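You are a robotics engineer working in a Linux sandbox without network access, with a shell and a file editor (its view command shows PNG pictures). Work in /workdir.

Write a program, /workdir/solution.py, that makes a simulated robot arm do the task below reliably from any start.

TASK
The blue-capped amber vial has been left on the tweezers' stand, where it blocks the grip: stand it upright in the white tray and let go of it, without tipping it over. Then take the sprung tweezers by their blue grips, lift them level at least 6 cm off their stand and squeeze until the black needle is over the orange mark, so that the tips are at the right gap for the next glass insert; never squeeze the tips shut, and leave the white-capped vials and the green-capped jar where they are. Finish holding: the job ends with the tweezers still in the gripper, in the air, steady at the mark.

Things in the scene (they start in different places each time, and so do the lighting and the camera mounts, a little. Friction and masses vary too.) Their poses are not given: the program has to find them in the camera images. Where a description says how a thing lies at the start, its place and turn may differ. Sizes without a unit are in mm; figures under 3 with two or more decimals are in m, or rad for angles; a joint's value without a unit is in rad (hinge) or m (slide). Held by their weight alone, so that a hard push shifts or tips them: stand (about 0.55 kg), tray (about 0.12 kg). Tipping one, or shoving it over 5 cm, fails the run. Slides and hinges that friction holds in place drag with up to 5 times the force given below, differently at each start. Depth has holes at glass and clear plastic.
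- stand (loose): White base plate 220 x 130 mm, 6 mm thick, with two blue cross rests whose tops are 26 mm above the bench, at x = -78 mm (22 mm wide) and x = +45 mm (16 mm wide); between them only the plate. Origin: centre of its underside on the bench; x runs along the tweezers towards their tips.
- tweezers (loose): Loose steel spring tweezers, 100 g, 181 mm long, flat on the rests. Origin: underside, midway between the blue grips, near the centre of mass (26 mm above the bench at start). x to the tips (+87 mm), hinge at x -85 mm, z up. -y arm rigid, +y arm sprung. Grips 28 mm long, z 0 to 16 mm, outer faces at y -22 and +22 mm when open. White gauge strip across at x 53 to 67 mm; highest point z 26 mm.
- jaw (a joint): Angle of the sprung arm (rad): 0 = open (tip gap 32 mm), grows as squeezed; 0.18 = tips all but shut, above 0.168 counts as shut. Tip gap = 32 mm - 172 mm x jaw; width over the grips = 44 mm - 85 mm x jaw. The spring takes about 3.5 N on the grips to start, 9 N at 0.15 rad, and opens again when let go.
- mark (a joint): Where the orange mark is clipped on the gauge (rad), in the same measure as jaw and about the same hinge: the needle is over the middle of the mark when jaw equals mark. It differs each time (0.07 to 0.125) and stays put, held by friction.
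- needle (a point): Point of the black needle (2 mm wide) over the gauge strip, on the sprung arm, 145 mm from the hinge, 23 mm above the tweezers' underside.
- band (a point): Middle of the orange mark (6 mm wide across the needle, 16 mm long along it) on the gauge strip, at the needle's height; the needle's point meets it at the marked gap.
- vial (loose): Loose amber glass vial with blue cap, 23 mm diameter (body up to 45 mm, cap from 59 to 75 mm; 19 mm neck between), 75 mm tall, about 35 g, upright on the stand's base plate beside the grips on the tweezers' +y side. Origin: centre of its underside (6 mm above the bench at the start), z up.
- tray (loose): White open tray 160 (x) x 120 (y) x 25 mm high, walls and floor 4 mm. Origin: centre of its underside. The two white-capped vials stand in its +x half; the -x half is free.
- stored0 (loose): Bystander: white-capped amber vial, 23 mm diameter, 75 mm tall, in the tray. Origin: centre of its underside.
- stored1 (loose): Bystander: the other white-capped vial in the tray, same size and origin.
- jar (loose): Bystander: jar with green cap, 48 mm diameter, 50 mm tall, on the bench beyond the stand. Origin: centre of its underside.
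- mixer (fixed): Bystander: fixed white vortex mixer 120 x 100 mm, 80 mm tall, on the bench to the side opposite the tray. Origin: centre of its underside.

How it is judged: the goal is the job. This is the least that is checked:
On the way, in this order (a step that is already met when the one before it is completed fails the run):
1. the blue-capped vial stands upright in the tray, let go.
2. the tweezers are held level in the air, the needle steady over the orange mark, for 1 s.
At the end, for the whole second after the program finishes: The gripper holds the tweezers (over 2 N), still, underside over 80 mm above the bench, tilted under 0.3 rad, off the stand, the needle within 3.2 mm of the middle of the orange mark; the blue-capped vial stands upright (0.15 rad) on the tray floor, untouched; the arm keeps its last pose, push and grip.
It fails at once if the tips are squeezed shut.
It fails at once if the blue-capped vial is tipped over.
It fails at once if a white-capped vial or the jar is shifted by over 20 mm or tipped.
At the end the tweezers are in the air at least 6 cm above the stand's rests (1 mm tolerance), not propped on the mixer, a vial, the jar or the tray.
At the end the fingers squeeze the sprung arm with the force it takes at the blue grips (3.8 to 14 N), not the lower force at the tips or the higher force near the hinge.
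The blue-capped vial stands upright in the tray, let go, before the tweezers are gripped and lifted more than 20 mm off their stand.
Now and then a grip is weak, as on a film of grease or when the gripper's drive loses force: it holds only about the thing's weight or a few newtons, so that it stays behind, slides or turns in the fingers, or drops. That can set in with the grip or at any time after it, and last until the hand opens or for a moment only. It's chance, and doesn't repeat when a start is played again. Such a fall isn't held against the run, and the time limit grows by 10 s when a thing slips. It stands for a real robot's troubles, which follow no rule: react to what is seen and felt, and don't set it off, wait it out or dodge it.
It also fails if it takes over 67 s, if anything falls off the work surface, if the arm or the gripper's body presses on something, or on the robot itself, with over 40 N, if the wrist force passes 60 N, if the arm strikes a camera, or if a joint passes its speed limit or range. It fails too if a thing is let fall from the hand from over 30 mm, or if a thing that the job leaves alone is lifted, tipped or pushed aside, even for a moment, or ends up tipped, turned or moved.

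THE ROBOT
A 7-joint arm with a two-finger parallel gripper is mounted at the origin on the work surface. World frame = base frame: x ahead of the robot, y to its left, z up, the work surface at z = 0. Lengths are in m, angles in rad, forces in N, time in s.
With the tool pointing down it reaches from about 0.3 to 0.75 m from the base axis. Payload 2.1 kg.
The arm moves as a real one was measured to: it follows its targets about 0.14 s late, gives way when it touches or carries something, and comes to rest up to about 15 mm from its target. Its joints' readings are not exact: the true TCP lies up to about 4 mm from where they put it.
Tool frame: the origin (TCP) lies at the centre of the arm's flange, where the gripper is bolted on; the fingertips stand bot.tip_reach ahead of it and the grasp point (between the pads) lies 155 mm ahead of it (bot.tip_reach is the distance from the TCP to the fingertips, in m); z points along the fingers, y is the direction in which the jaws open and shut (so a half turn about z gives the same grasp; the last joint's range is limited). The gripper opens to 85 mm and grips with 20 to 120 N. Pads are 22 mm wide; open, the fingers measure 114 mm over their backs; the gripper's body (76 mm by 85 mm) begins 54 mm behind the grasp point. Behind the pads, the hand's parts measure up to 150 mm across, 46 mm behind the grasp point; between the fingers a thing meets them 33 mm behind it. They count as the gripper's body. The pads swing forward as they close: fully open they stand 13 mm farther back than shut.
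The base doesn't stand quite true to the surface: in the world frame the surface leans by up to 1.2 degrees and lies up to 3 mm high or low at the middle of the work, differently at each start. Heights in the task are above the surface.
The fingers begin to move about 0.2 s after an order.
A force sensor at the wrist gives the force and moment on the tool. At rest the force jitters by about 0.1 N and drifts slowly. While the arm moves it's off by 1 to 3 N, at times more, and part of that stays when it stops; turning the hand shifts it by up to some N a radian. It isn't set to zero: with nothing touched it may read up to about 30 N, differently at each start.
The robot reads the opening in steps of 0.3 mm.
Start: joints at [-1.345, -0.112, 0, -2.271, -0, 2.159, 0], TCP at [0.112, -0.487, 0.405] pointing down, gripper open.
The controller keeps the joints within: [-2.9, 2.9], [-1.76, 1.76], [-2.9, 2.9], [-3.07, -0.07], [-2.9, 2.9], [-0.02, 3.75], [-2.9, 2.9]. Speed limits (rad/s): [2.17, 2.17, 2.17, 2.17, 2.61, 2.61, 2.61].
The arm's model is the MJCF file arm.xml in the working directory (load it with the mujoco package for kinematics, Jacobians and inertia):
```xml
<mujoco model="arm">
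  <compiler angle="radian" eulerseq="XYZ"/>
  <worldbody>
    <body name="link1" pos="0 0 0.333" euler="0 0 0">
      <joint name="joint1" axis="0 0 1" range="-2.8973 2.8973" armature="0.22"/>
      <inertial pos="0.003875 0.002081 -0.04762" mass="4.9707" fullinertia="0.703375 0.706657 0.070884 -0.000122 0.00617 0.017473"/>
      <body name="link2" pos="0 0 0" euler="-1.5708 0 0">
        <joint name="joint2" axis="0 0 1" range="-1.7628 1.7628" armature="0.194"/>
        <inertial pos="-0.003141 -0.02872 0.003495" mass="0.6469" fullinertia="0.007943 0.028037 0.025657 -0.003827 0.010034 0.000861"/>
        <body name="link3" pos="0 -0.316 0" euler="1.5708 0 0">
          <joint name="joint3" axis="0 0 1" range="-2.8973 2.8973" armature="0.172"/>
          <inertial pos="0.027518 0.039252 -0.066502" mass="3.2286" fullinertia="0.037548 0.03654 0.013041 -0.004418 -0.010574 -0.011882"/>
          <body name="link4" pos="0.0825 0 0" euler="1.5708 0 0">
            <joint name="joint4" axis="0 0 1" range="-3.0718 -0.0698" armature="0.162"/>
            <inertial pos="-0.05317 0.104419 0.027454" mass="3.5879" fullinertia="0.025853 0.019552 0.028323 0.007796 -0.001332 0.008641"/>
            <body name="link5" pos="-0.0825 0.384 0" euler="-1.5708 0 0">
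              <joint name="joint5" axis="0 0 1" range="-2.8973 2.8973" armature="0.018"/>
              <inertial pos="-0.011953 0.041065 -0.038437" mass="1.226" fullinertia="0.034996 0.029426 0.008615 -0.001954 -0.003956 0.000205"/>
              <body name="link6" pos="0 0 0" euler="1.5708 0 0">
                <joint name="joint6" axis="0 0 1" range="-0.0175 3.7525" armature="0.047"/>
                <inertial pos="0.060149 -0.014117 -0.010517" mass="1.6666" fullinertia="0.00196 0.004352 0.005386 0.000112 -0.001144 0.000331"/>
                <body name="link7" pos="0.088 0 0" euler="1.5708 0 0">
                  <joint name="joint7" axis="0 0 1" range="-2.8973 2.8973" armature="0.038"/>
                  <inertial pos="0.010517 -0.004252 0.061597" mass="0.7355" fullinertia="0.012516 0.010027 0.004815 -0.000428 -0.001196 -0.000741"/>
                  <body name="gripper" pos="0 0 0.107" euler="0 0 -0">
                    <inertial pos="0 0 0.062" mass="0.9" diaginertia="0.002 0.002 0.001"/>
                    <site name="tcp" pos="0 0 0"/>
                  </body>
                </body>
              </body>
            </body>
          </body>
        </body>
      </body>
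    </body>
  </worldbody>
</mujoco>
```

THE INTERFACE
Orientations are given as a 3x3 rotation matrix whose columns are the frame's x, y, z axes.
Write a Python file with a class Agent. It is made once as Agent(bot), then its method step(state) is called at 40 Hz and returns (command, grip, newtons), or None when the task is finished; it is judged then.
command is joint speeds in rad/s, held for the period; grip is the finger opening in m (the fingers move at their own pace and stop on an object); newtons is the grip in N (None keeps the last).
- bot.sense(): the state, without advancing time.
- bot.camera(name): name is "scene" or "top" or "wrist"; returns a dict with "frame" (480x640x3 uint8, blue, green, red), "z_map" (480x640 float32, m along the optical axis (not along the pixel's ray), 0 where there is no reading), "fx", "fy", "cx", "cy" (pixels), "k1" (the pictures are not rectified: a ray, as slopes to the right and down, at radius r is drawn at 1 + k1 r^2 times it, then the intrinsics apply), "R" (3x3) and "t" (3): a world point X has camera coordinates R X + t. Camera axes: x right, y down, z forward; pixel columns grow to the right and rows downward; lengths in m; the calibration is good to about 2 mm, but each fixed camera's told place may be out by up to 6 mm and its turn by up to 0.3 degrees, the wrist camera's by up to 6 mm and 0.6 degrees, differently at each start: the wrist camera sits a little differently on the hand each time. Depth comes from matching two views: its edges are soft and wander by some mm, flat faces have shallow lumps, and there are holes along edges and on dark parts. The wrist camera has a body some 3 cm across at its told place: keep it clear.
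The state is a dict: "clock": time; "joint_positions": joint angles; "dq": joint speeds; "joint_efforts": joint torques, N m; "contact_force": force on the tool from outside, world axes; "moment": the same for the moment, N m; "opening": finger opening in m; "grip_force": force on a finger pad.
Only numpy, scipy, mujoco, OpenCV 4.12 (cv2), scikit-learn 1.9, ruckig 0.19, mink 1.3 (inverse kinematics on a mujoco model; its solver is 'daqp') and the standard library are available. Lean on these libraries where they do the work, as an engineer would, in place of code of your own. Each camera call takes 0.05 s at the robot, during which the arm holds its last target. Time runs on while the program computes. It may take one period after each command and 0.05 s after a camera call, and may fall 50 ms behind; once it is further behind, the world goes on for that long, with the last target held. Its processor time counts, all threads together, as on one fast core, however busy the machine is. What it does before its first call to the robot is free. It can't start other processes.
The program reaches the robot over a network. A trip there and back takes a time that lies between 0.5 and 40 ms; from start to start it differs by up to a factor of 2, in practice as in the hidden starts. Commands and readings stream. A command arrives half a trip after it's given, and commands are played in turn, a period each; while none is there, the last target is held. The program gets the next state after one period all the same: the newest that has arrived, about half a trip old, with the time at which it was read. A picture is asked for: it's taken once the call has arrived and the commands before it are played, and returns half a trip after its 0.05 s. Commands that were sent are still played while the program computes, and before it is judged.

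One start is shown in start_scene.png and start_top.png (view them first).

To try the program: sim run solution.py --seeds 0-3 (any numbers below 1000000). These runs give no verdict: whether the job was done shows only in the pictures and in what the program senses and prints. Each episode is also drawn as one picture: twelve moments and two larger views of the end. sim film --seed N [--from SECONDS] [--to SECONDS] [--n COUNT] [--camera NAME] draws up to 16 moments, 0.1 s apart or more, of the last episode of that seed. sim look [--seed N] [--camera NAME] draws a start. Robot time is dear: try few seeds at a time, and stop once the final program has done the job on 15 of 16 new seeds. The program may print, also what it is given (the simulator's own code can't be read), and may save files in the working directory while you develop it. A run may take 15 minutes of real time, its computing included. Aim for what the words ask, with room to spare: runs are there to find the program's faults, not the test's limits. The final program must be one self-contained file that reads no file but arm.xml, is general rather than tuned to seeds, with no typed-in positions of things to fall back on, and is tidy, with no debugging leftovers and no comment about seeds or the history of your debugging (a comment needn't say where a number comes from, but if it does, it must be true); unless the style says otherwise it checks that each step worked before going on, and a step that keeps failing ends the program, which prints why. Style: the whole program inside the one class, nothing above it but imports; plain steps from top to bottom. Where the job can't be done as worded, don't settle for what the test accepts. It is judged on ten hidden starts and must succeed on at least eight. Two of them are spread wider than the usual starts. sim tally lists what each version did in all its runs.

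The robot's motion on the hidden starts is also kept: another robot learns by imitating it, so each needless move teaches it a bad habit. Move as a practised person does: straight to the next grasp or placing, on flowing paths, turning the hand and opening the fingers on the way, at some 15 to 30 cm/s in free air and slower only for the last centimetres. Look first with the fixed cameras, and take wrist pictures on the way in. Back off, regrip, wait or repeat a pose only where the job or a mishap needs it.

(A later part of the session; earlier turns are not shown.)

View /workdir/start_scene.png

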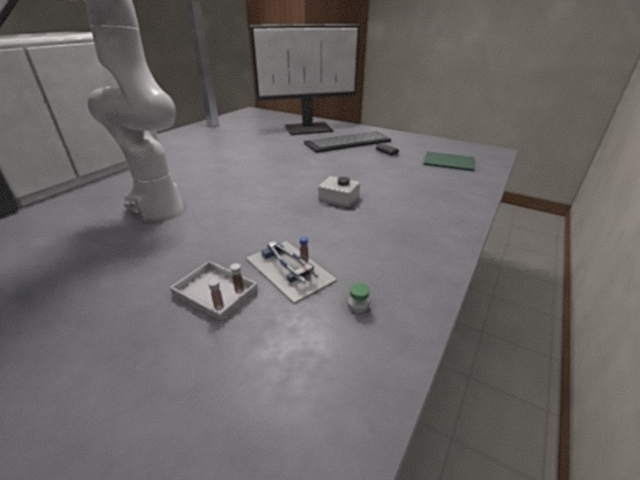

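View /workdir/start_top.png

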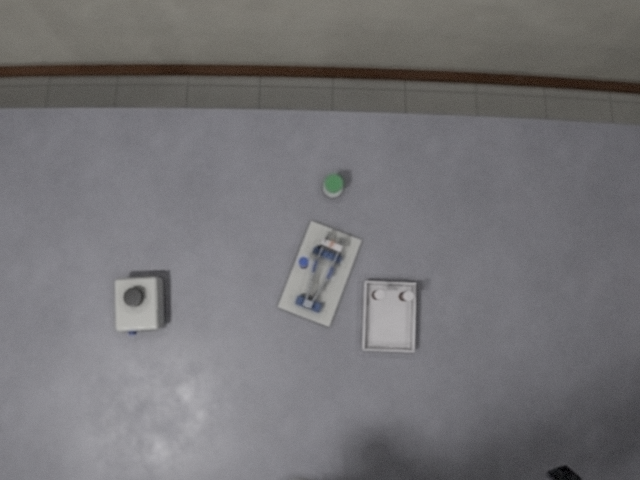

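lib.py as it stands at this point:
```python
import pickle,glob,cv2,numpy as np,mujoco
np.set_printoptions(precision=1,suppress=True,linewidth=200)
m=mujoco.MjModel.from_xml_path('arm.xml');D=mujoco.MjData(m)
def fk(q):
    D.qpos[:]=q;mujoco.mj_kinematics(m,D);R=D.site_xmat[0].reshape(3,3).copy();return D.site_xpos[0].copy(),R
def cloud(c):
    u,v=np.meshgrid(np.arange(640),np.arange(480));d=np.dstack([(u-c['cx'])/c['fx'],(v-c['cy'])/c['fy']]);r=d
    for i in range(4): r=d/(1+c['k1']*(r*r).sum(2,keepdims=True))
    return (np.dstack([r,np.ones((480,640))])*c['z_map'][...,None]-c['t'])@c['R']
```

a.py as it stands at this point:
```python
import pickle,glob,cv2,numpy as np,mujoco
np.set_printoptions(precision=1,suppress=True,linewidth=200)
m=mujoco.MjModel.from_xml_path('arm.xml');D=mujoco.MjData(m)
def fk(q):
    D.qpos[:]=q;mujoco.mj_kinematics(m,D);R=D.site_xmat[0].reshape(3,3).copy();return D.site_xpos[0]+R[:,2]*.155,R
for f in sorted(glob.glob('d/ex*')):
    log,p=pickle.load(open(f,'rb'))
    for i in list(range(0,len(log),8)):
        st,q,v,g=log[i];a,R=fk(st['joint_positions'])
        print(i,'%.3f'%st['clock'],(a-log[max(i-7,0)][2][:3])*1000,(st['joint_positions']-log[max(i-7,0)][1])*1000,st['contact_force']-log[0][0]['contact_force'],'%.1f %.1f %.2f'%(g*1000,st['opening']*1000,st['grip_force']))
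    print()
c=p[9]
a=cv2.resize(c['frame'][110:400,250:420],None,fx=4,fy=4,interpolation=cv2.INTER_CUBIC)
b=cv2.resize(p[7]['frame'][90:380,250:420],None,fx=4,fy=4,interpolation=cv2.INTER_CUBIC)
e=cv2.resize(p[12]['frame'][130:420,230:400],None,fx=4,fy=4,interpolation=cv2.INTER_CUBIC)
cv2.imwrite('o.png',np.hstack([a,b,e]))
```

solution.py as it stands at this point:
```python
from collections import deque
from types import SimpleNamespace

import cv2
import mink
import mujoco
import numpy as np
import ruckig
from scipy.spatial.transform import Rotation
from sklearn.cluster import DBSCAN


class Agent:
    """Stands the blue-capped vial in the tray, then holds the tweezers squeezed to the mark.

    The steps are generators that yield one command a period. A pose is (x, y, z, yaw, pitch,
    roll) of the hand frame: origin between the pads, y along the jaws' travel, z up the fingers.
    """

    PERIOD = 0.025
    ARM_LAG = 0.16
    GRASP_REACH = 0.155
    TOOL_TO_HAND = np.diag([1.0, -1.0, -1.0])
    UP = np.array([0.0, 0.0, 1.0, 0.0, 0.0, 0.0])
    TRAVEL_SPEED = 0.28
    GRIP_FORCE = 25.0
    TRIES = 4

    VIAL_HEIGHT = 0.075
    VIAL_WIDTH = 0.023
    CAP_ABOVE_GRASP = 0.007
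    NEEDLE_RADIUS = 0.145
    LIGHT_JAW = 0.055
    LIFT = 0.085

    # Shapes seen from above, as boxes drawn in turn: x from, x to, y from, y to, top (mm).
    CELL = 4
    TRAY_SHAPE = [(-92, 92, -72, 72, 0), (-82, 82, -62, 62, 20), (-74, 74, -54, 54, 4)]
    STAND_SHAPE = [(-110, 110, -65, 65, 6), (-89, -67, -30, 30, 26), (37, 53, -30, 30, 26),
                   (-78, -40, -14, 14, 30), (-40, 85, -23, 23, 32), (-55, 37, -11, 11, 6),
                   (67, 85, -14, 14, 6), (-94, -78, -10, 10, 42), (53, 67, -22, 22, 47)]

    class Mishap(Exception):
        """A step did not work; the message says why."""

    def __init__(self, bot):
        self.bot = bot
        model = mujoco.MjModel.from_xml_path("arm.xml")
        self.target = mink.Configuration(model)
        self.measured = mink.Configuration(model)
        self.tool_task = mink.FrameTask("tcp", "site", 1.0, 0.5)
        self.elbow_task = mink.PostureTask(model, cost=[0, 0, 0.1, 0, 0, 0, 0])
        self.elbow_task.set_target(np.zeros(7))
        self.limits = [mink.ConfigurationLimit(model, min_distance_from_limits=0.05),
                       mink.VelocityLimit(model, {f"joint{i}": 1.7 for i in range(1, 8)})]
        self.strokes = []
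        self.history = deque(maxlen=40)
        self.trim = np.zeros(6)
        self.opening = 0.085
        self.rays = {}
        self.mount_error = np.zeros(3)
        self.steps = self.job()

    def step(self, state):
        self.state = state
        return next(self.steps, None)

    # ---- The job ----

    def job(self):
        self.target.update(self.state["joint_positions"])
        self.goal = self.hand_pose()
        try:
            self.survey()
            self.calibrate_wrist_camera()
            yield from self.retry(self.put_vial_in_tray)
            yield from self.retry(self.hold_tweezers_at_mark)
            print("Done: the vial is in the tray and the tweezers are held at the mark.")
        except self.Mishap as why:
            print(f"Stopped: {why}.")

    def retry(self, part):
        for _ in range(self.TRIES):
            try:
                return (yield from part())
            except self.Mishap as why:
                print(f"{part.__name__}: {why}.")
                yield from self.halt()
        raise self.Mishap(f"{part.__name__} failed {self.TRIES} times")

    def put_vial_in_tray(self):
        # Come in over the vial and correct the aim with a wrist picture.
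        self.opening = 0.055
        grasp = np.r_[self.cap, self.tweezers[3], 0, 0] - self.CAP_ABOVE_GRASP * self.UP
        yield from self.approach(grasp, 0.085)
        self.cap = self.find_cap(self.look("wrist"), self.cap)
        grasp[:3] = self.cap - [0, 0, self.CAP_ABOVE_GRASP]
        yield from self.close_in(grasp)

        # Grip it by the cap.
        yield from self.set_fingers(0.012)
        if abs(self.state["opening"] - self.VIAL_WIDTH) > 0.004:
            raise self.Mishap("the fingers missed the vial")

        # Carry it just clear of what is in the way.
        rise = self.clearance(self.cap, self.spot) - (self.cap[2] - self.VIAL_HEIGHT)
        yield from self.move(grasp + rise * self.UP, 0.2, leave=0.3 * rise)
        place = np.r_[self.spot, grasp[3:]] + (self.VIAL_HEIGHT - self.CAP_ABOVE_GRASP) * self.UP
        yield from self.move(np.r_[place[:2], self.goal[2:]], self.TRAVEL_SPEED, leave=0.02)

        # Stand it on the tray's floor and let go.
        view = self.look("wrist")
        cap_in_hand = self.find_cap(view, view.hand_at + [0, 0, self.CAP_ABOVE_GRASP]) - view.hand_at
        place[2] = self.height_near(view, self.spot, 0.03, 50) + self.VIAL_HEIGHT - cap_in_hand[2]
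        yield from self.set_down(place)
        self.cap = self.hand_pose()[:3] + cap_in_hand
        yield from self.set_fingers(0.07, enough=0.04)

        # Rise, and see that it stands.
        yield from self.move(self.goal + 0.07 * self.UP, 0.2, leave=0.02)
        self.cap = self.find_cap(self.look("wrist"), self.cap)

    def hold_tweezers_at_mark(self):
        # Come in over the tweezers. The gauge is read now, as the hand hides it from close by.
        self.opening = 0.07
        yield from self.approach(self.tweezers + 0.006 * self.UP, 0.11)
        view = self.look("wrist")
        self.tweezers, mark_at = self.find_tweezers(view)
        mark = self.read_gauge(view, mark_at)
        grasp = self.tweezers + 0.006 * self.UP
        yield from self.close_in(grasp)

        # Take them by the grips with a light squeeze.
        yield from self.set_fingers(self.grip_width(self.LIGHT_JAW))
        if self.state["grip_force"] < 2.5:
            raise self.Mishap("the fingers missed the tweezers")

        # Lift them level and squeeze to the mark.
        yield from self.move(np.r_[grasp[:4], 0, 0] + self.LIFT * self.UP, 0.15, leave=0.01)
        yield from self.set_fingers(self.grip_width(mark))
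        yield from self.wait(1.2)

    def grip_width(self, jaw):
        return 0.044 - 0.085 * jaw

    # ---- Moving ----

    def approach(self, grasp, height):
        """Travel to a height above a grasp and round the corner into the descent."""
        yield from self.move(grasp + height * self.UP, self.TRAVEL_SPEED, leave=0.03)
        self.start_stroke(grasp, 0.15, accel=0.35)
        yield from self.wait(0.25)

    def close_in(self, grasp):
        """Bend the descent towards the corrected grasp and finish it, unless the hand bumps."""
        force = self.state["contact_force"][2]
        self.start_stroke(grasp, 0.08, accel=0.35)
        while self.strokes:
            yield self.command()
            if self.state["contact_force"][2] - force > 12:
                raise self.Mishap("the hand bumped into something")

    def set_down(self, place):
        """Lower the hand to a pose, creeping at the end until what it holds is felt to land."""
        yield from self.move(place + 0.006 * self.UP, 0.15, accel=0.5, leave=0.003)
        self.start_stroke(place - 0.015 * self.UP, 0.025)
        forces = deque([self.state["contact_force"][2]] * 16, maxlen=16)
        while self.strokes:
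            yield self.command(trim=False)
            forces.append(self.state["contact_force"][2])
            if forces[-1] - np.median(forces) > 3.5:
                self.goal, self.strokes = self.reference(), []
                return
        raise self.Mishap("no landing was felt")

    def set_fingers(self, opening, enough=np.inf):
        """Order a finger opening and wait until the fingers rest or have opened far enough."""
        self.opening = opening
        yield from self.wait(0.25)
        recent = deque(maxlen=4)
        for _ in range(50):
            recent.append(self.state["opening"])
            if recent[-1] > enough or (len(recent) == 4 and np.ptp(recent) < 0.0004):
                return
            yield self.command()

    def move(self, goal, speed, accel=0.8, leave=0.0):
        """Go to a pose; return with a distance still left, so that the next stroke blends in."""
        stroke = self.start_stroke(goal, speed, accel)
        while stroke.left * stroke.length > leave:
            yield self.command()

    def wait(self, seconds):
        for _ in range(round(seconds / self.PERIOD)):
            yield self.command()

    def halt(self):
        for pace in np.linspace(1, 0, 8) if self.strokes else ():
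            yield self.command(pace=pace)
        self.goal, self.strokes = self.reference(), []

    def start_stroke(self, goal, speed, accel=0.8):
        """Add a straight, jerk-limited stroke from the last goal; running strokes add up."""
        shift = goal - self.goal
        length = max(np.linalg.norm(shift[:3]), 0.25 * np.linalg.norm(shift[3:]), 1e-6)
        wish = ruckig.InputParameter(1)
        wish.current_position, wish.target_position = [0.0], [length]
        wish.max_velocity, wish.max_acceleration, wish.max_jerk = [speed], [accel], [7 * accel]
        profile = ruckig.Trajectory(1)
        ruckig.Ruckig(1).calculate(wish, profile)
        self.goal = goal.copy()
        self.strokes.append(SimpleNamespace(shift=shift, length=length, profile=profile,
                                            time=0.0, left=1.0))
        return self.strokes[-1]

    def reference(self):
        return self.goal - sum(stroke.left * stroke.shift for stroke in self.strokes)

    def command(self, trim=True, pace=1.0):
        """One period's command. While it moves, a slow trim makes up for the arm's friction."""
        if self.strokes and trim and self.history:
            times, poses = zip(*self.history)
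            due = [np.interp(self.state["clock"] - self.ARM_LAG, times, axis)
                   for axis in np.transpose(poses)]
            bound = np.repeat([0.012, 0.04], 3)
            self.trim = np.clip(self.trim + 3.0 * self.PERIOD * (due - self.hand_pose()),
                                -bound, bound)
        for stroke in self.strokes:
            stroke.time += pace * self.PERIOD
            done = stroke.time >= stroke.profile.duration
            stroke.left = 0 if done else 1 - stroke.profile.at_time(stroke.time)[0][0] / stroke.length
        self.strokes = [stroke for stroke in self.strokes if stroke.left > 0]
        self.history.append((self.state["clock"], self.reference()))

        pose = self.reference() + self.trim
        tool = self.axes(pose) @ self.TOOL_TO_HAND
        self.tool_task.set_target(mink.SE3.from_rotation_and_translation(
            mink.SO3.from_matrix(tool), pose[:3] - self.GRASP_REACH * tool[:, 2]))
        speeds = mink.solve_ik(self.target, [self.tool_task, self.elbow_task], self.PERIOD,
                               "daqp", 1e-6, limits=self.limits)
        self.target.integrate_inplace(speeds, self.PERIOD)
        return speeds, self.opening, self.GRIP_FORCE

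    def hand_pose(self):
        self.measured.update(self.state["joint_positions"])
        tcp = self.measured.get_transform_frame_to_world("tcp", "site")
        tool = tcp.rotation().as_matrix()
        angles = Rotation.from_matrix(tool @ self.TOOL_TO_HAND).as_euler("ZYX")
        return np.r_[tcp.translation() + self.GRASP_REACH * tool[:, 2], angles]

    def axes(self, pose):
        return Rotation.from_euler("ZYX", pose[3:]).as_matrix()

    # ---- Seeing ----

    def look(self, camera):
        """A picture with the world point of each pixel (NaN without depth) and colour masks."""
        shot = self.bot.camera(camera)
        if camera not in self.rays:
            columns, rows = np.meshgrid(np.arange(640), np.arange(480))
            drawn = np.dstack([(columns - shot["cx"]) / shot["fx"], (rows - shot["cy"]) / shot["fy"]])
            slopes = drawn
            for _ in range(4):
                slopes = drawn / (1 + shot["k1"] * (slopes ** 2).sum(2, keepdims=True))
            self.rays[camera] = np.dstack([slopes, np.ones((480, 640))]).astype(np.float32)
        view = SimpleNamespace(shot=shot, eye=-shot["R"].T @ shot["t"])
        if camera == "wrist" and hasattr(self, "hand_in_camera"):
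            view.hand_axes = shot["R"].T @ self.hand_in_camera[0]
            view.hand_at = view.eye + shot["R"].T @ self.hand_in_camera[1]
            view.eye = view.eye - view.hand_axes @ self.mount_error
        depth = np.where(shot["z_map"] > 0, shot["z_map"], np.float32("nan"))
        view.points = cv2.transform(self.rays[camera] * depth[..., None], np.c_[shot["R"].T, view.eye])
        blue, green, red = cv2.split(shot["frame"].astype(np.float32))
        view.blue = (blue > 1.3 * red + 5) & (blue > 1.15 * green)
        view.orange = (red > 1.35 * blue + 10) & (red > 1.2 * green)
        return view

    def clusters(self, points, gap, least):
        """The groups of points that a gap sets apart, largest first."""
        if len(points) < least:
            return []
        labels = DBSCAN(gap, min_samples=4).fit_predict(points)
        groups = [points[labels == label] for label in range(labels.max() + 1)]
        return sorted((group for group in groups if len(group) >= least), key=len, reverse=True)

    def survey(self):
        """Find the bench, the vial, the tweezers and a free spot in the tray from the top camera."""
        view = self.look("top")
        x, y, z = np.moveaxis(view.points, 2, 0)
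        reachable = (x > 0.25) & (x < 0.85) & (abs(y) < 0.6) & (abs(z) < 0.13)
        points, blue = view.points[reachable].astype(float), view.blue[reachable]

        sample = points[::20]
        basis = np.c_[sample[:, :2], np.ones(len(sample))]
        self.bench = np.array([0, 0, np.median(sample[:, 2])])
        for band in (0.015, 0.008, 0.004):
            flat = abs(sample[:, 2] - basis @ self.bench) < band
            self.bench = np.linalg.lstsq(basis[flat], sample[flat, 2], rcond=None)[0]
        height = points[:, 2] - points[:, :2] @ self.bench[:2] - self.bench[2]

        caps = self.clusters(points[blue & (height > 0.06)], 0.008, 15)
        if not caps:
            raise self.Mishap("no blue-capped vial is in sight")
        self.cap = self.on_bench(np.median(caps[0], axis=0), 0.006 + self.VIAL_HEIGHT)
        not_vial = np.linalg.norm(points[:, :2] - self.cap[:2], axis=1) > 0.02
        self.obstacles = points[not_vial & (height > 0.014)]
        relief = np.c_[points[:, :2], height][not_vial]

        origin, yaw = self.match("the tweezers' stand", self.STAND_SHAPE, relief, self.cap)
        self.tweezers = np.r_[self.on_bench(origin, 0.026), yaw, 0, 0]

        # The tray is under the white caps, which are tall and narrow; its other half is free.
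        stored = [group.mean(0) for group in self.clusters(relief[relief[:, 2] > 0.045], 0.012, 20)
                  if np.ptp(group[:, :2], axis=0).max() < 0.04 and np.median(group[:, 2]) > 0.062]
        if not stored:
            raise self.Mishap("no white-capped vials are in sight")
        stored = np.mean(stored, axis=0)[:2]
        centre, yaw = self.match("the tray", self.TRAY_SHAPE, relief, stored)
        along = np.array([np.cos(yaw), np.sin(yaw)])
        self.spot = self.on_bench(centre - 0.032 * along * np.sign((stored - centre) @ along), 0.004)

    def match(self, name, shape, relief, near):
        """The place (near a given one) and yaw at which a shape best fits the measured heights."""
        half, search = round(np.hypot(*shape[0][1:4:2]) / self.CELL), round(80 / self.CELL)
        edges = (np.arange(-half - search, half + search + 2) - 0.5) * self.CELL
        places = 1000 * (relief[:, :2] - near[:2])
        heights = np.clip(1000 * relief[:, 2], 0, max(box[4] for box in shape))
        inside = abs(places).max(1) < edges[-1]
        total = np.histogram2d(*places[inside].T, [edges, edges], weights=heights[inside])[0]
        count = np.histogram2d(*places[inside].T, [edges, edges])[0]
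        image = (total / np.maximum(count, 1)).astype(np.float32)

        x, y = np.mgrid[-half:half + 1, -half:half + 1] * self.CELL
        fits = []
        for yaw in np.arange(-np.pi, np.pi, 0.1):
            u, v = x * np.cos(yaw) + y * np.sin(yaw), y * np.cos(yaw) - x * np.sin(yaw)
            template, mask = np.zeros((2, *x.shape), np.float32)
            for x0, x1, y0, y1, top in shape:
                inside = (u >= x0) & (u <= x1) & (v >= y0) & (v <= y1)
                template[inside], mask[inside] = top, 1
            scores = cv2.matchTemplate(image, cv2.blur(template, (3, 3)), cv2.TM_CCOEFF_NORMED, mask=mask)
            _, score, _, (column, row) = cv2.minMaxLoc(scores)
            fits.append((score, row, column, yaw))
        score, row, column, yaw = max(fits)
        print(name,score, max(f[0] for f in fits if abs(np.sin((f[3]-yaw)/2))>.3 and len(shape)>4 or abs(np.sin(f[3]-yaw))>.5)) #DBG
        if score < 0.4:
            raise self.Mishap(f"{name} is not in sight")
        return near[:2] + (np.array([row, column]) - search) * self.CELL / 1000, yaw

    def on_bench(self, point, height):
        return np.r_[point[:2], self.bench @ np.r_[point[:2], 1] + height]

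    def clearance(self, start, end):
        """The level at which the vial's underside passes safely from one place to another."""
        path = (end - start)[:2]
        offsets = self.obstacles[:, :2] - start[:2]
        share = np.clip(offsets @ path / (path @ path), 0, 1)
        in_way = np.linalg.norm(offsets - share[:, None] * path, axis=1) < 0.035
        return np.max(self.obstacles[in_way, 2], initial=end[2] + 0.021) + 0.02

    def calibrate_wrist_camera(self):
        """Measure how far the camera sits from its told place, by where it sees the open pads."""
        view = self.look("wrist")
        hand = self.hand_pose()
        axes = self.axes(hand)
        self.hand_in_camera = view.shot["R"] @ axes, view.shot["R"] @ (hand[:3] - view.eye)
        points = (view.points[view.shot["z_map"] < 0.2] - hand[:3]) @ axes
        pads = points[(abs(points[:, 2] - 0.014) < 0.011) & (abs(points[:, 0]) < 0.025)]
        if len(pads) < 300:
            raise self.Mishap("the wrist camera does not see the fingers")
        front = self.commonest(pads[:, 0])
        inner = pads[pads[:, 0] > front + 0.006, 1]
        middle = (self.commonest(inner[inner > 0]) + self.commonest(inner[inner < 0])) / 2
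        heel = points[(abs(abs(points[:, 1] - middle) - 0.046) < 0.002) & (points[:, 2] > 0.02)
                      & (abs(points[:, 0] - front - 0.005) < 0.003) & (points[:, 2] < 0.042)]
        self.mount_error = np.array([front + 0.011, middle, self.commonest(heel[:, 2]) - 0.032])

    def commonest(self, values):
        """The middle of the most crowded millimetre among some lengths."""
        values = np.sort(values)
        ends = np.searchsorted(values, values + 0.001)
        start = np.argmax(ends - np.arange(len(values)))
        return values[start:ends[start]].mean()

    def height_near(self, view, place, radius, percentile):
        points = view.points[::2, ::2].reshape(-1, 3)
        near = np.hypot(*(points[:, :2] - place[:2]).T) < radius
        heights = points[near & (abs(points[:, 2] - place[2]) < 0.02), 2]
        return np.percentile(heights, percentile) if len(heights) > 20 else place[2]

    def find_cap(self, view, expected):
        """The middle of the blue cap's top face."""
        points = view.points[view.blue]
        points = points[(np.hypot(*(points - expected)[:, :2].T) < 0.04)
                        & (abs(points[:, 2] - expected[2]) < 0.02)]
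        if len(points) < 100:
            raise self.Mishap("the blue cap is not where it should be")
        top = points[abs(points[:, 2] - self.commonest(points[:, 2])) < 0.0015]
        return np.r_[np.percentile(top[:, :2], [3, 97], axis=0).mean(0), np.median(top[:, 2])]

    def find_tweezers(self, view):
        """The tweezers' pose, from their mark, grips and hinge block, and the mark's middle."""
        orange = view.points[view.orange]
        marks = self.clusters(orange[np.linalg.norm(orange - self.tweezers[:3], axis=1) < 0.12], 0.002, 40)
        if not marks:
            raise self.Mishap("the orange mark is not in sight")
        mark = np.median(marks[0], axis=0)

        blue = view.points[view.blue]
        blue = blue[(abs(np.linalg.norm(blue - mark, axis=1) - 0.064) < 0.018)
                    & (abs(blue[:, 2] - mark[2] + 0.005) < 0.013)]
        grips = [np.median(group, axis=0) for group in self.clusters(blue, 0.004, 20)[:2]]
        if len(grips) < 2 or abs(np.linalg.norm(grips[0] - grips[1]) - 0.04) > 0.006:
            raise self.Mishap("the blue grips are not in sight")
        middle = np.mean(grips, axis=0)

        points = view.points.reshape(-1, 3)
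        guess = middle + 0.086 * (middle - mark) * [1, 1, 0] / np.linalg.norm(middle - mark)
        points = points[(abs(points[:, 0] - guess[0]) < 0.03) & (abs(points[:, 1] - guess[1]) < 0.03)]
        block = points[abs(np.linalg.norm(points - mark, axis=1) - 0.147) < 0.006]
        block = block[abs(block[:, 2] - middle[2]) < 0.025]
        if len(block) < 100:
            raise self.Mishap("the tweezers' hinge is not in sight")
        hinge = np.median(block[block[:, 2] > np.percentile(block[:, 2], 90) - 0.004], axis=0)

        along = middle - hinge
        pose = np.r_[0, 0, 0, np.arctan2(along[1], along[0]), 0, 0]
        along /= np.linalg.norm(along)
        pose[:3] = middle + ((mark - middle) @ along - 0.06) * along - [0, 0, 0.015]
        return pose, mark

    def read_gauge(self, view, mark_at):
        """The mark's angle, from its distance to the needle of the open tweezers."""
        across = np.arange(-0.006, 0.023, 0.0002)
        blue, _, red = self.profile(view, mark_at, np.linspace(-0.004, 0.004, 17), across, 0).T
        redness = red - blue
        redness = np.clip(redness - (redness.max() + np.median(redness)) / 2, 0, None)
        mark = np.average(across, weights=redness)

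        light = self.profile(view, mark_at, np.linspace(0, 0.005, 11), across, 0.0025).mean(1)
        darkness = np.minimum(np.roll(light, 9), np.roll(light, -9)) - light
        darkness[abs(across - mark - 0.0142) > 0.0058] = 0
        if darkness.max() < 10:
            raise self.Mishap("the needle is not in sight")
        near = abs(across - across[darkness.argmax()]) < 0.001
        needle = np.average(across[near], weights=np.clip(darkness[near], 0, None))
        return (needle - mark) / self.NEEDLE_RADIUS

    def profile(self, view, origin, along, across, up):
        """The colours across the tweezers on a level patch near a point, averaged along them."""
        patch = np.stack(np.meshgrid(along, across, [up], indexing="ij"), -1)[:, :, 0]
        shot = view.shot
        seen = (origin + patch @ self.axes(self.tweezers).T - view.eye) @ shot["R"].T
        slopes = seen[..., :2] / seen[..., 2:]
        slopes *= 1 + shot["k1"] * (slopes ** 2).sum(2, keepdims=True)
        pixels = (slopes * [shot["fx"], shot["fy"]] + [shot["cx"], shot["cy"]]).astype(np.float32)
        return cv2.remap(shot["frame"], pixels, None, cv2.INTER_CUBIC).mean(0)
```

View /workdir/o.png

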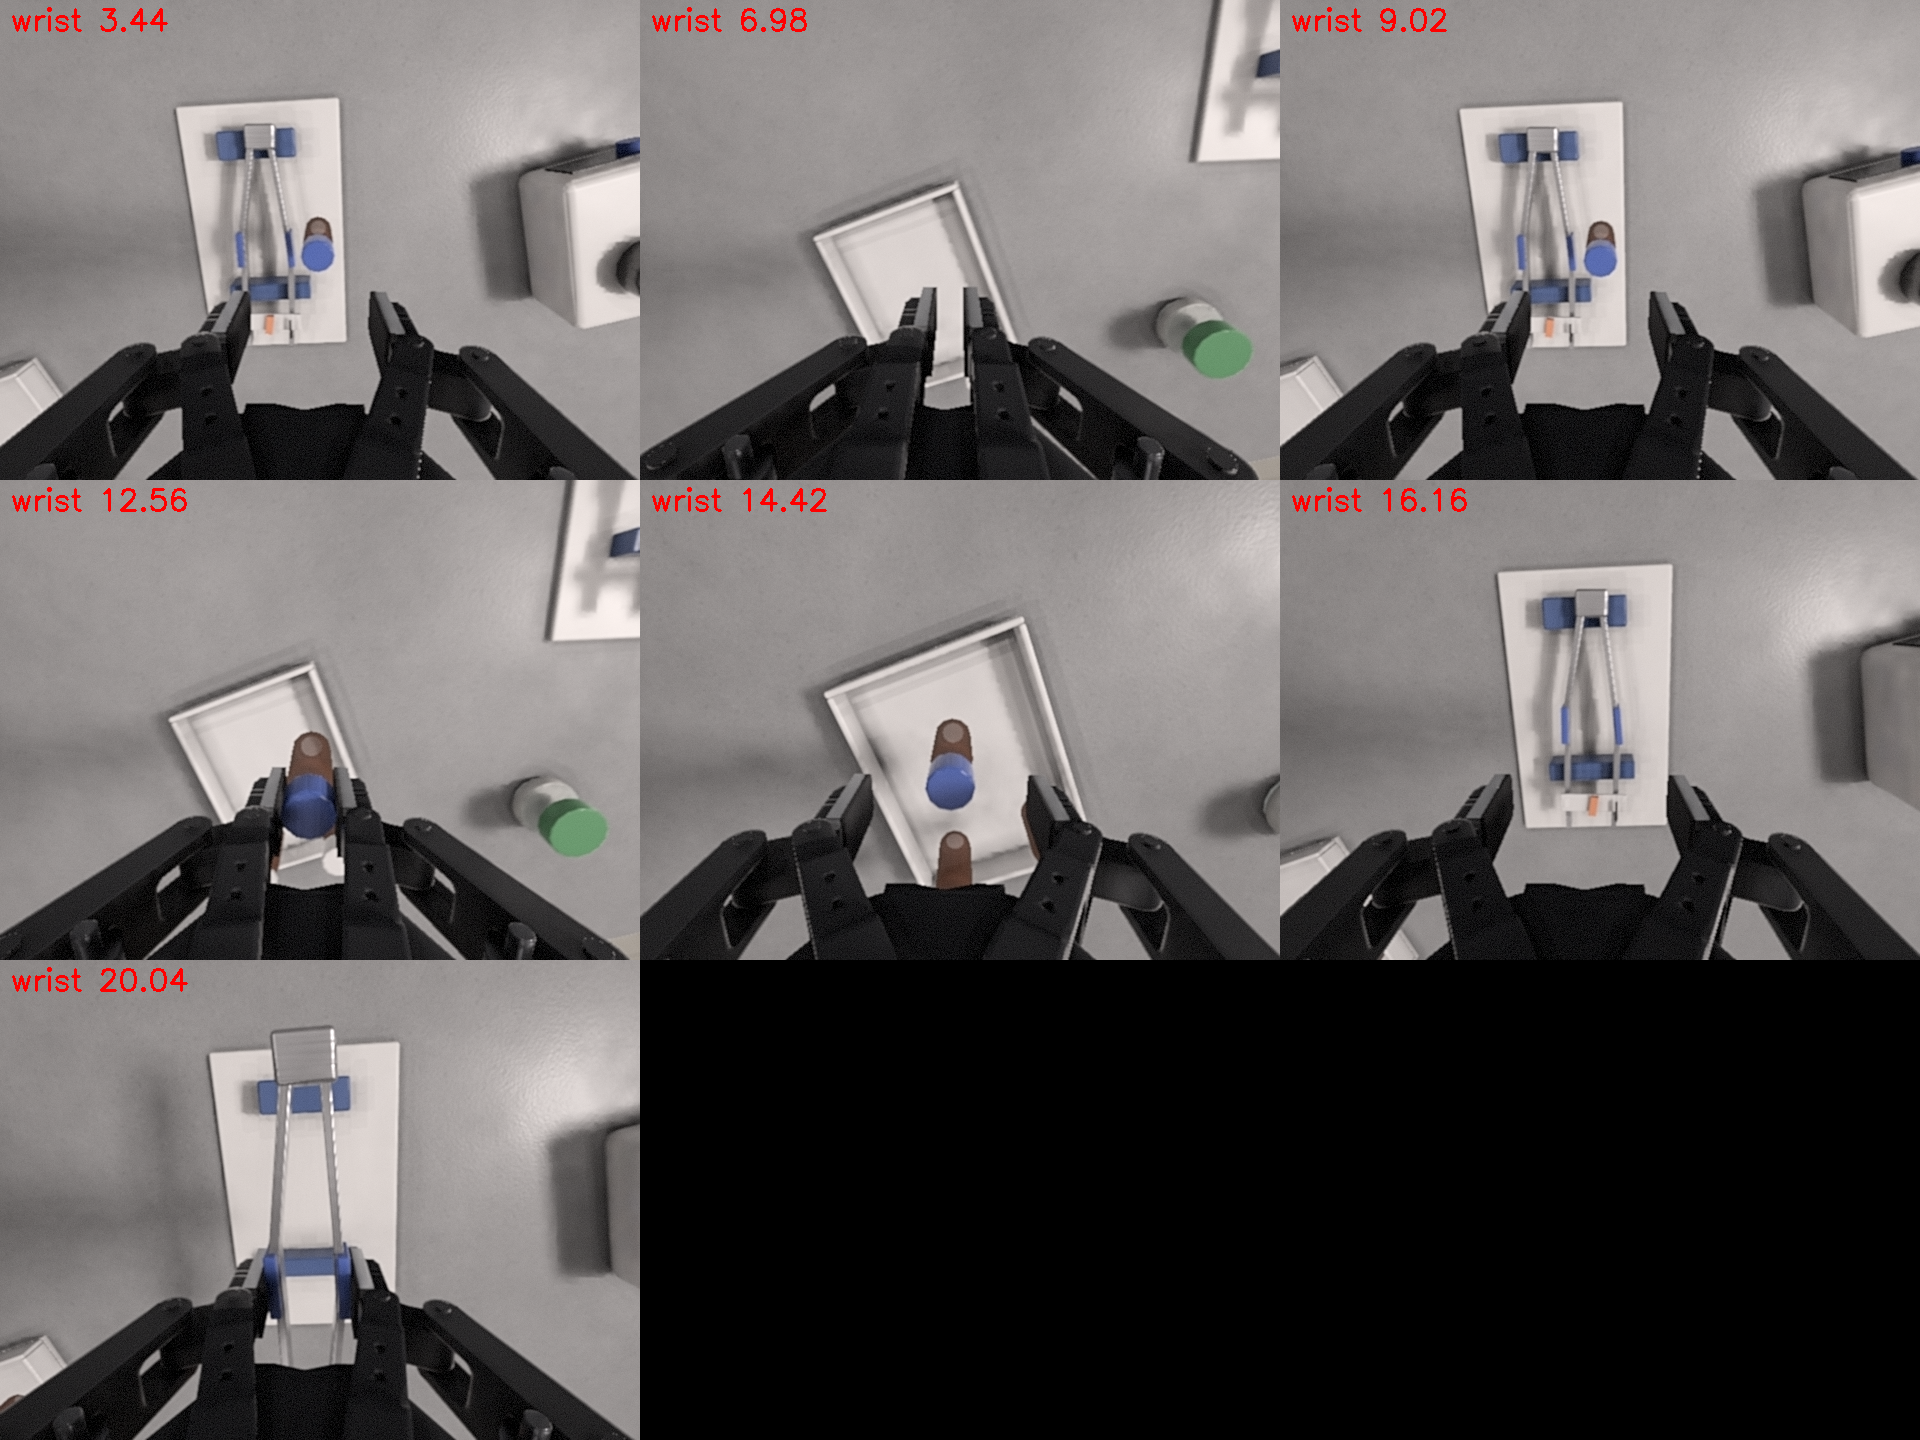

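```bash
cd /workdir; cat > ident.py <<'E'
from lib import *
from scipy.optimize import least_squares
from multiprocessing import Pool
np.set_printoptions(precision=3)
logs=[]
for f in sorted(glob.glob('d/ex*')):
    log,p=pickle.load(open(f,'rb'))
    t=np.array([l[0]['clock'] for l in log]);q=np.array([l[0]['joint_positions'] for l in log]);qt=np.array([l[1] for l in log])
    t[0]=t[2]-.05;t[1]=t[2]-.025
    k=t<6;logs.append((t[k],q[k],qt[k]))
mm=mujoco.MjModel.from_xml_path('arm.xml');mm.opt.gravity[:]=0;mm.opt.timestep=.002;mm.dof_solimp[:,:2]=[.99,.999]
def sim(x,L):
    t,q,qt=L;x=np.exp(x);Kq,Kd,fr=x[:7],x[7:14],x[14:21];Kx=np.repeat(x[21:23],3);Kxd=np.repeat(x[23:25],3);d=x[25]
    mm.dof_frictionloss[:]=fr;dd=mujoco.MjData(mm);dd.qpos[:]=q[0];T=np.arange(t[0],t[-1]+.01,.002)
    tt=np.c_[t,t+.0249].ravel();tt=np.maximum.accumulate(tt);qq=np.stack([np.r_[q[:1],qt[:-1]],qt],1).reshape(-1,7)
    QT=np.array([np.interp(T-d,tt,a) for a in qq.T]).T;J=np.zeros((6,7));o=[];mujoco.mj_forward(mm,dd)
    for a in QT:
        mujoco.mj_jacSite(mm,dd,J[:3],J[3:],0);e=a-dd.qpos;o.append(dd.qpos.copy())
        dd.qfrc_applied[:]=J.T@(Kx*(J@e)-Kxd*(J@dd.qvel))+Kq*e-Kd*dd.qvel+dd.qfrc_bias;mujoco.mj_step(mm,dd)
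    o=np.array(o);return np.array([np.interp(t,T,a) for a in o.T]).T-q
x0=np.log([40,30,50,25,35,25,10,4,6,5,5,3,2,1,.8,.8,.5,.8,.4,.3,.3,750,15,37,2,.03])
def res(x):return np.r_[np.concatenate([sim(x,L).ravel() for L in logs])*1000,(x-x0)*6]
if __name__=='__main__':
    P=Pool(4)
    def jac(x):
        r=P.map(res,[x]+[x+.02*e for e in np.eye(len(x))]);return np.array([(a-r[0])/.02 for a in r[1:]]).T
    print(np.std(res(x0)))
    s=least_squares(res,x0,jac,max_nfev=14);print(np.exp(s.x),np.std(s.fun));np.save('x.npy',s.x)
    for L in logs:print(sim(s.x,L).std(0)*1000)
E
OMP_NUM_THREADS=1 python ident.py
```

```text
11.232735683737987
[ 38.051   3.211 147.629  20.177 100.505  58.484   6.105   8.089   1.663   2.769   9.109   3.046   5.885   0.647   1.177   0.677   1.416   0.619   0.443   0.677   0.31  534.754  12.264  44.917
   1.774   0.006] 2.56864309314342
[1.336 3.637 0.58  2.34  0.278 2.41  0.578]
[2.111 4.212 0.96  2.026 0.373 3.155 0.366]
```

```bash
cd /workdir; cat > id2.py <<'E'
from lib import *
import solution,mink
np.set_printoptions(precision=2)
L=[]
for f in sorted(glob.glob('d/ex*')):
    log,p=pickle.load(open(f,'rb'));L.append(([l[0] for l in log],np.array([l[1] for l in log])))
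for f in sorted(glob.glob('d/run*')):
    log,p=pickle.load(open(f,'rb'));a=solution.Agent(None);a.target.update(log[0][0]['joint_positions']);qt=[]
    for st,ref,trim,g in log:
        a.state=st;a.goal=ref;a.trim=trim;a.command();qt.append(a.target.q.copy())
    L.append(([l[0] for l in log],np.array(qt)))
pickle.dump(L,open('d/L.pk','wb'))
for sh in(1,2,3):
  A=[];Y=[]
  for S,qt in L:
    for i in range(8,len(S)-3):
        if S[i+1]['clock']-S[i-5]['clock']>.155:continue
        q=S[i]['joint_positions'];dq=S[i]['dq'];D.qpos[:]=q;D.qvel[:]=0;mujoco.mj_forward(m,D);J=np.zeros((6,7));mujoco.mj_jacSite(m,D,J[:3],J[3:],0)
        e=qt[i-sh]-q
        A.append(np.c_[np.diag(e),-np.diag(dq),J[:3].T@J[:3]@e,J[3:].T@J[3:]@e,-J[:3].T@J[:3]@dq,-J[3:].T@J[3:]@dq,np.eye(7)]);Y.append(S[i]['joint_efforts']-D.qfrc_bias)
  A=np.vstack(A);Y=np.hstack(Y);x=np.linalg.lstsq(A,Y,rcond=None)[0];print(sh,x,(Y-A@x).reshape(-1,7).std(0),Y.reshape(-1,7).std(0))
E
python id2.py
```

```text
1 [ 40.11  22.72  45.84  19.06  33.89  18.39   8.92   6.3    4.41   6.41   4.19   3.13   1.68   1.1  303.78  16.93  33.87   2.46  -0.38  -0.26  -0.3   -0.03   0.02  -0.01  -0.01] [0.33 0.25 0.25 0.24 0.03 0.05 0.05] [1.29 1.64 0.78 0.99 0.54 0.28 0.32]
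2 [ 39.27  25.55  48.81  23.16  33.37  21.74   8.41   5.14   5.26   5.95   4.93   2.99   1.71   0.85 381.79  19.36  35.63   2.24  -0.36  -0.09  -0.27  -0.08   0.03  -0.03   0.01] [0.29 0.22 0.24 0.19 0.04 0.04 0.05] [1.29 1.64 0.78 0.99 0.54 0.28 0.32]
3 [ 36.46  30.51  51.47  25.95  32.76  24.19   7.51   3.76   6.41   3.62   5.18   2.69   1.42   0.58 459.49  21.86  33.64   1.91  -0.34   0.1   -0.24  -0.13   0.03  -0.05   0.01] [0.33 0.28 0.27 0.25 0.06 0.07 0.07] [1.29 1.64 0.78 0.99 0.54 0.28 0.32]
```

```bash
cd /workdir; python - <<'E'
s=open('ident.py').read()
a=s.index("for f in sorted");b=s.index("mm=mujoco")
s=s[:a]+'''for S,qt in pickle.load(open('d/L.pk','rb')):
    t=np.array([l['clock'] for l in S]);q=np.array([l['joint_positions'] for l in S])
    t[0]=t[2]-.05;t[1]=t[2]-.025
    k=t<6;logs.append((t[k],q[k],qt[k]))
logs=logs[1:]
'''+s[b:]
s=s.replace(".8,.8,.5,.8,.4,.3,.3,750,15,37,2,.03])","1.,.8,.8,.8,.4,.3,.3,400,15,37,2,.02,.3,.3,.3,.3,.1,.1,.05])").replace("(x-x0)*6","(x-x0)*np.r_[[100]*14,[3]*7,[50]*4,[3]*8]")
s=s.replace("mm.dof_frictionloss[:]=fr;","mm.dof_frictionloss[:]=fr;mm.dof_damping[:]=x[26:33];").replace("max_nfev=14","max_nfev=25")
open('ident.py','w').write(s)
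E
OMP_NUM_THREADS=1 python ident.py
```

```text
7.790170407806649
[ 42.964  22.517  51.712  24.993  33.447  26.011   9.809   4.007   5.677   4.955   5.012   3.      2.002   1.015   0.935   0.688   0.436   1.021   0.82    0.276   0.375 370.577  13.15   37.018
   1.889   0.011   2.455   0.117   0.225   0.64    0.1     0.938   0.122] 3.833635857138092
[1.48  4.191 1.274 2.033 0.34  1.76  0.658]
[2.353 4.101 1.416 2.831 0.59  2.935 1.562]
[2.983 5.896 1.061 4.084 0.312 2.557 1.324]
```

```bash
cd /workdir; cat > loc.py <<'E'
from lib import *
import solution
from collections import deque
X=np.exp(np.load('x.npy'))
def play(a,gen,fs=1,delay=1):
    mm=mujoco.MjModel.from_xml_path('arm.xml');mm.opt.gravity[:]=0;mm.opt.timestep=.0025;mm.dof_solimp[:,:2]=[.99,.999]
    mm.dof_frictionloss[:]=X[14:21]*fs;mm.dof_damping[:]=X[26:33];Kq,Kd=X[:7],X[7:14];Kx=np.repeat(X[21:23],3);Kxd=np.repeat(X[23:25],3)
    dd=mujoco.MjData(mm);dd.qpos[:]=[-1.345,-.112,0,-2.271,0,2.159,0];qt=dd.qpos.copy();mujoco.mj_forward(mm,dd);J=np.zeros((6,7))
    def st():return dict(clock=dd.time,joint_positions=dd.qpos.copy(),dq=dd.qvel.copy(),contact_force=np.zeros(3),opening=.03,grip_force=5)
    a.state=st();a.target.update(qt);a.goal=a.hand_pose();Q=deque([np.zeros(7)]*delay);out=[]
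    def adv(v):
        for k in range(10):
            qt[:]+=v*.0025;mujoco.mj_jacSite(mm,dd,J[:3],J[3:],0);e=qt-dd.qpos
            dd.qfrc_applied[:]=J.T@(Kx*(J@e)-Kxd*(J@dd.qvel))+Kq*e-Kd*dd.qvel+dd.qfrc_bias;mujoco.mj_step(mm,dd)
    for c in gen(a):
        if isinstance(c,str):
            if c=='pic':
                for k in range(3):Q.append(np.zeros(7));adv(Q.popleft())
            else:out.append((c,dd.time,a.hand_pose(),a.goal.copy()))
            continue
        Q.append(c[0]);adv(Q.popleft());a.state=st();out.append((None,dd.time,a.hand_pose(),a.goal.copy()))
    return out
def script(v,t,tw):
  def g(a):
    U=a.UP;G=np.r_[v[:2],.074,v[2],0,0]
    yield from a.approach(G,.085);yield 'pic';yield 'a';yield from a.close_in(G+[.005,-.005,0,0,0,0]);yield from a.wait(.45);yield 'vial'
    yield from a.move(a.goal+.06*U,.2,leave=.02);yield from a.move(np.r_[t,a.goal[2:]],.28,leave=.02);yield 'pic';yield 'a'
    yield from a.move(a.goal-.056*U,.15,accel=.5);yield from a.wait(.3);yield 'place';yield from a.wait(.4)
    yield from a.move(a.goal+.07*U,.2,leave=.02);yield 'pic';G=np.r_[tw,.032,v[2],0,0]
    yield from a.approach(G,.11);yield 'pic';yield 'a';yield from a.close_in(G+[-.005,.003,0,0,0,0]);yield from a.wait(.45);yield 'tw';yield 'a'
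    yield from a.move(a.goal+.085*U,.15);yield from a.wait(.5);yield 'up'
  return g
def test(A,verbose=False):
    R={}
    for v,t,tw,fs,dl in[([.55,.11,-.34],[.636,-.267],[.543,.069],1,1),([.45,0,.1],[.5,.39],[.46,-.04],1.2,1),([.62,.06,-.4],[.46,-.26],[.65,.09],.8,0)]:
        a=A(None);o=play(a,script(v,t,tw),fs,dl)
        for n,T,h,g in o:
            if n=='a':z=[]
            elif n is None and 'z' in dir():z.append(h[2])
            elif n:R.setdefault(n,[]).append(np.r_[(h-g)[:3],min(z)-g[2] if n!='up' else max(z)-g[2]]*1000)
    print(' | '.join(n+' '+str(np.abs(R[n]).max(0)) for n in R),'T %.1f'%T)
if __name__=='__main__':
    src=open('solution.py').read()
    for k in(0,1,2,3):
      for lag in(.16,.2):
        ns={};exec(src.replace('3.0 * self.PERIOD','%f*self.PERIOD'%k).replace('ARM_LAG = 0.16','ARM_LAG = %f'%lag),ns);print(k,lag,end=' ');test(ns['Agent'])
E
python loc.py
```

```text
0 0.16 vial [5.3 2.6 0.6 1.9] | place [5.1 4.9 1.7 2.3] | tw [4.  2.2 1.3 1.5] | up [0.8 1.9 2.2 3.6] T 13.4
0 0.2 vial [5.3 2.6 0.6 1.9] | place [5.1 4.9 1.7 2.3] | tw [4.  2.2 1.3 1.5] | up [0.8 1.9 2.2 3.6] T 13.4
1 0.16 vial [6.  4.4 5.8 6. ] | place [3.7 4.3 5.5 5.7] | tw [6.9 2.9 2.6 3.8] | up [2.1 2.4 5.  5.5] T 13.4
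1 0.2 vial [0.8 3.9 1.9 2.9] | place [2.3 6.9 2.5 3.7] | tw [6.5 3.2 0.9 0.7] | up [2.5 1.6 3.2 3.5] T 13.4
2 0.16 vial [5.4 2.3 7.  7.2] | place [7.  4.7 5.9 6.1] | tw [2.7 0.7 4.8 6.6] | up [ 4.   0.5 10.6 10.9] T 13.4
2 0.2 vial [5.  0.3 2.8 2.5] | place [2.9 3.5 2.5 2.7] | tw [3.1 2.1 2.6 2.4] | up [4.4 0.9 5.4 5.7] T 13.4
3 0.16 vial [3.  1.5 7.6 7.8] | place [6.1 3.2 6.8 7.1] | tw [2.7 0.7 4.6 7.2] | up [ 2.4  1.  13.6 14.9] T 13.4
3 0.2 vial [3.5 1.6 2.5 2.7] | place [3.8 2.3 1.6 2.2] | tw [1.9 0.4 3.5 3.4] | up [4.4 1.2 7.5 8.4] T 13.4
```

```bash
cd /workdir; cat > tune.py <<'E'
from loc import *
src=open('solution.py').read()
old=src[src.index("        if self.strokes and trim and self.history:"):src.index("        for stroke in self.strokes:\n            stroke.time")]
new='''        if trim and self.history:
            times, poses = zip(*self.history)
            poses=np.array(poses)
            due = [np.interp(self.state["clock"] - LAG, times, axis) for axis in poses.T]
            bound = np.repeat([0.012, 0.04], 3)
            spread=np.ptp(poses[-NN:],axis=0)
            if spread.any() and (self.strokes or SETTLE):
                self.trim = np.clip(self.trim + KK * self.PERIOD * (due - self.hand_pose())/(1+(spread/bound/GG)**2), -bound, bound)
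'''
from multiprocessing import Pool
def f(p):
    ns=dict(zip(('KK','LAG','NN','GG','SETTLE'),p));exec(src.replace(old,new),ns)
    import io,contextlib;b=io.StringIO()
    with contextlib.redirect_stdout(b):test(ns['Agent'])
    return str(p)+b.getvalue()
print(''.join(Pool(4).map(f,[(k,l,n,g,s) for k in(2,3.5) for l in(.2,) for n in(10,16) for g in(.5,1.5) for s in(0,1)])))
E
OMP_NUM_THREADS=1 python tune.py
```

```text
(2, 0.2, 10, 0.5, 0)vial [1.6 0.9 2.2 3.8] | place [1.7 1.  5.1 6.3] | tw [3.1 0.5 4.  4.4] | up [4.4 0.2 3.2 3.4] T 13.4
(2, 0.2, 10, 0.5, 1)vial [2.2 1.  1.5 3.8] | place [2.1 1.3 4.6 6.2] | tw [2.3 0.5 4.2 4.4] | up [3.9 0.6 1.7 3.8] T 13.4
(2, 0.2, 10, 1.5, 0)vial [2.5 1.  2.1 3.5] | place [2.5 2.7 4.2 4.6] | tw [2.8 0.7 2.2 1.4] | up [4.4 0.3 2.7 3.5] T 13.4
(2, 0.2, 10, 1.5, 1)vial [2.5 1.1 1.6 3.5] | place [3.  1.7 4.  4.5] | tw [3.  0.6 3.1 1.4] | up [4.3 0.6 1.4 3.7] T 13.4
(2, 0.2, 16, 0.5, 0)vial [1.7 1.  1.8 2.7] | place [0.9 0.6 5.1 6.3] | tw [3.6 0.5 4.5 4.8] | up [4.2 0.2 3.5 3.8] T 13.4
(2, 0.2, 16, 0.5, 1)vial [0.7 1.  1.3 2.7] | place [1.2 0.9 4.8 6.3] | tw [1.5 0.4 4.9 4.8] | up [3.1 0.4 1.5 4.1] T 13.4
(2, 0.2, 16, 1.5, 0)vial [1.8 1.1 2.3 3.9] | place [1.8 1.9 4.6 5.1] | tw [2.9 0.5 2.6 2.9] | up [4.4 0.2 2.5 3.5] T 13.4
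(2, 0.2, 16, 1.5, 1)vial [2.1 1.3 1.7 3.9] | place [2.2 1.3 4.4 5. ] | tw [2.3 0.5 3.5 2.9] | up [3.6 0.6 1.3 4.1] T 13.4
(3.5, 0.2, 10, 0.5, 0)vial [3.8 1.7 2.7 4.3] | place [3.2 2.  5.  5.3] | tw [2.2 0.5 3.1 3.8] | up [5.6 1.1 1.1 3.9] T 13.4
(3.5, 0.2, 10, 0.5, 1)vial [3.8 1.2 2.1 4.3] | place [4.  2.5 3.9 5.3] | tw [3.2 0.5 2.9 3.8] | up [5.1 1.  2.4 4.8] T 13.4
(3.5, 0.2, 10, 1.5, 0)vial [3.8 1.2 2.7 2.9] | place [5.5 2.2 3.  3.2] | tw [2.1 0.8 1.4 0.7] | up [5.6 1.3 2.1 3.7] T 13.4
(3.5, 0.2, 10, 1.5, 1)vial [3.5 0.9 2.4 2.9] | place [4.6 2.7 2.7 3.2] | tw [2.5 0.5 2.3 0.6] | up [4.9 1.3 2.1 3.3] T 13.4
(3.5, 0.2, 16, 0.5, 0)vial [1.6 1.2 2.  3.6] | place [2.5 1.3 4.1 5.4] | tw [1.1 0.4 4.5 4.7] | up [3.4 1.1 1.2 3.4] T 13.4
(3.5, 0.2, 16, 0.5, 1)vial [2.3 0.9 1.1 3.5] | place [2.8 2.4 4.1 5.4] | tw [2.  0.3 3.4 4.7] | up [3.9 1.1 4.  5.1] T 13.4
(3.5, 0.2, 16, 1.5, 0)vial [4.1 1.5 2.  3.2] | place [5.4 2.3 3.2 3.4] | tw [2.5 0.5 1.8 1.5] | up [5.7 1.1 1.1 4. ] T 13.4
(3.5, 0.2, 16, 1.5, 1)vial [3.4 0.9 1.9 3.2] | place [6.  2.5 3.  3.5] | tw [2.3 0.5 2.1 1.5] | up [4.8 1.  2.4 4.1] T 13.4
```

```bash
cd /workdir; sed -i 's/self.trim + KK \* self.PERIOD/self.trim + np.array([KK,KK,KZ,KK,KK,KK]) * self.PERIOD/; s/"GG","SETTLE"/X/; s/'"'SETTLE'"')/'"'SETTLE','KZ'"')/; s/^print(.*$/print("".join(Pool(4).map(f,[(k,l,n,g,s,kz) for k in(2,3) for l in(.18,) for n in(16,) for g in(.3,.6) for s in(1,) for kz in(0,.6)])))/' tune.py; OMP_NUM_THREADS=1 python tune.py
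```

```text
(2, 0.18, 16, 0.3, 1, 0)vial [1.1 0.9 0.9 1.9] | place [0.8 1.2 1.5 2.1] | tw [1.4 0.6 3.6 1.5] | up [3.  0.5 2.1 3.9] T 13.4
(2, 0.18, 16, 0.3, 1, 0.6)vial [1.  0.9 0.8 2.1] | place [0.8 1.2 3.  4.5] | tw [1.5 0.5 4.  2.7] | up [3.  0.4 2.3 3.2] T 13.4
(2, 0.18, 16, 0.6, 1, 0)vial [0.7 1.  1.5 1.8] | place [1.3 0.8 1.5 2.2] | tw [1.4 0.4 3.8 1.5] | up [2.9 0.4 1.9 4. ] T 13.4
(2, 0.18, 16, 0.6, 1, 0.6)vial [0.8 1.  1.1 2.3] | place [1.4 0.8 3.5 4.7] | tw [1.3 0.4 4.4 3. ] | up [3.  0.4 1.9 3.3] T 13.4
(3, 0.18, 16, 0.3, 1, 0)vial [0.6 0.8 0.7 2. ] | place [2.1 1.2 1.4 2.1] | tw [1.8 0.5 3.7 1.5] | up [1.3 0.9 1.7 4. ] T 13.4
(3, 0.18, 16, 0.3, 1, 0.6)vial [0.7 0.8 0.9 2.1] | place [2.1 1.2 2.9 4.3] | tw [1.6 0.4 4.2 2.8] | up [1.3 0.9 1.1 3.3] T 13.4
(3, 0.18, 16, 0.6, 1, 0)vial [1.5 0.9 0.7 1.8] | place [2.3 1.2 1.5 2.3] | tw [1.8 0.5 3.5 1.6] | up [3.4 1.1 1.6 3.9] T 13.4
(3, 0.18, 16, 0.6, 1, 0.6)vial [1.6 0.9 1.3 2.3] | place [2.4 1.1 3.9 4.8] | tw [1.7 0.5 4.2 3. ] | up [3.4 1.1 0.9 3.2] T 13.4
```

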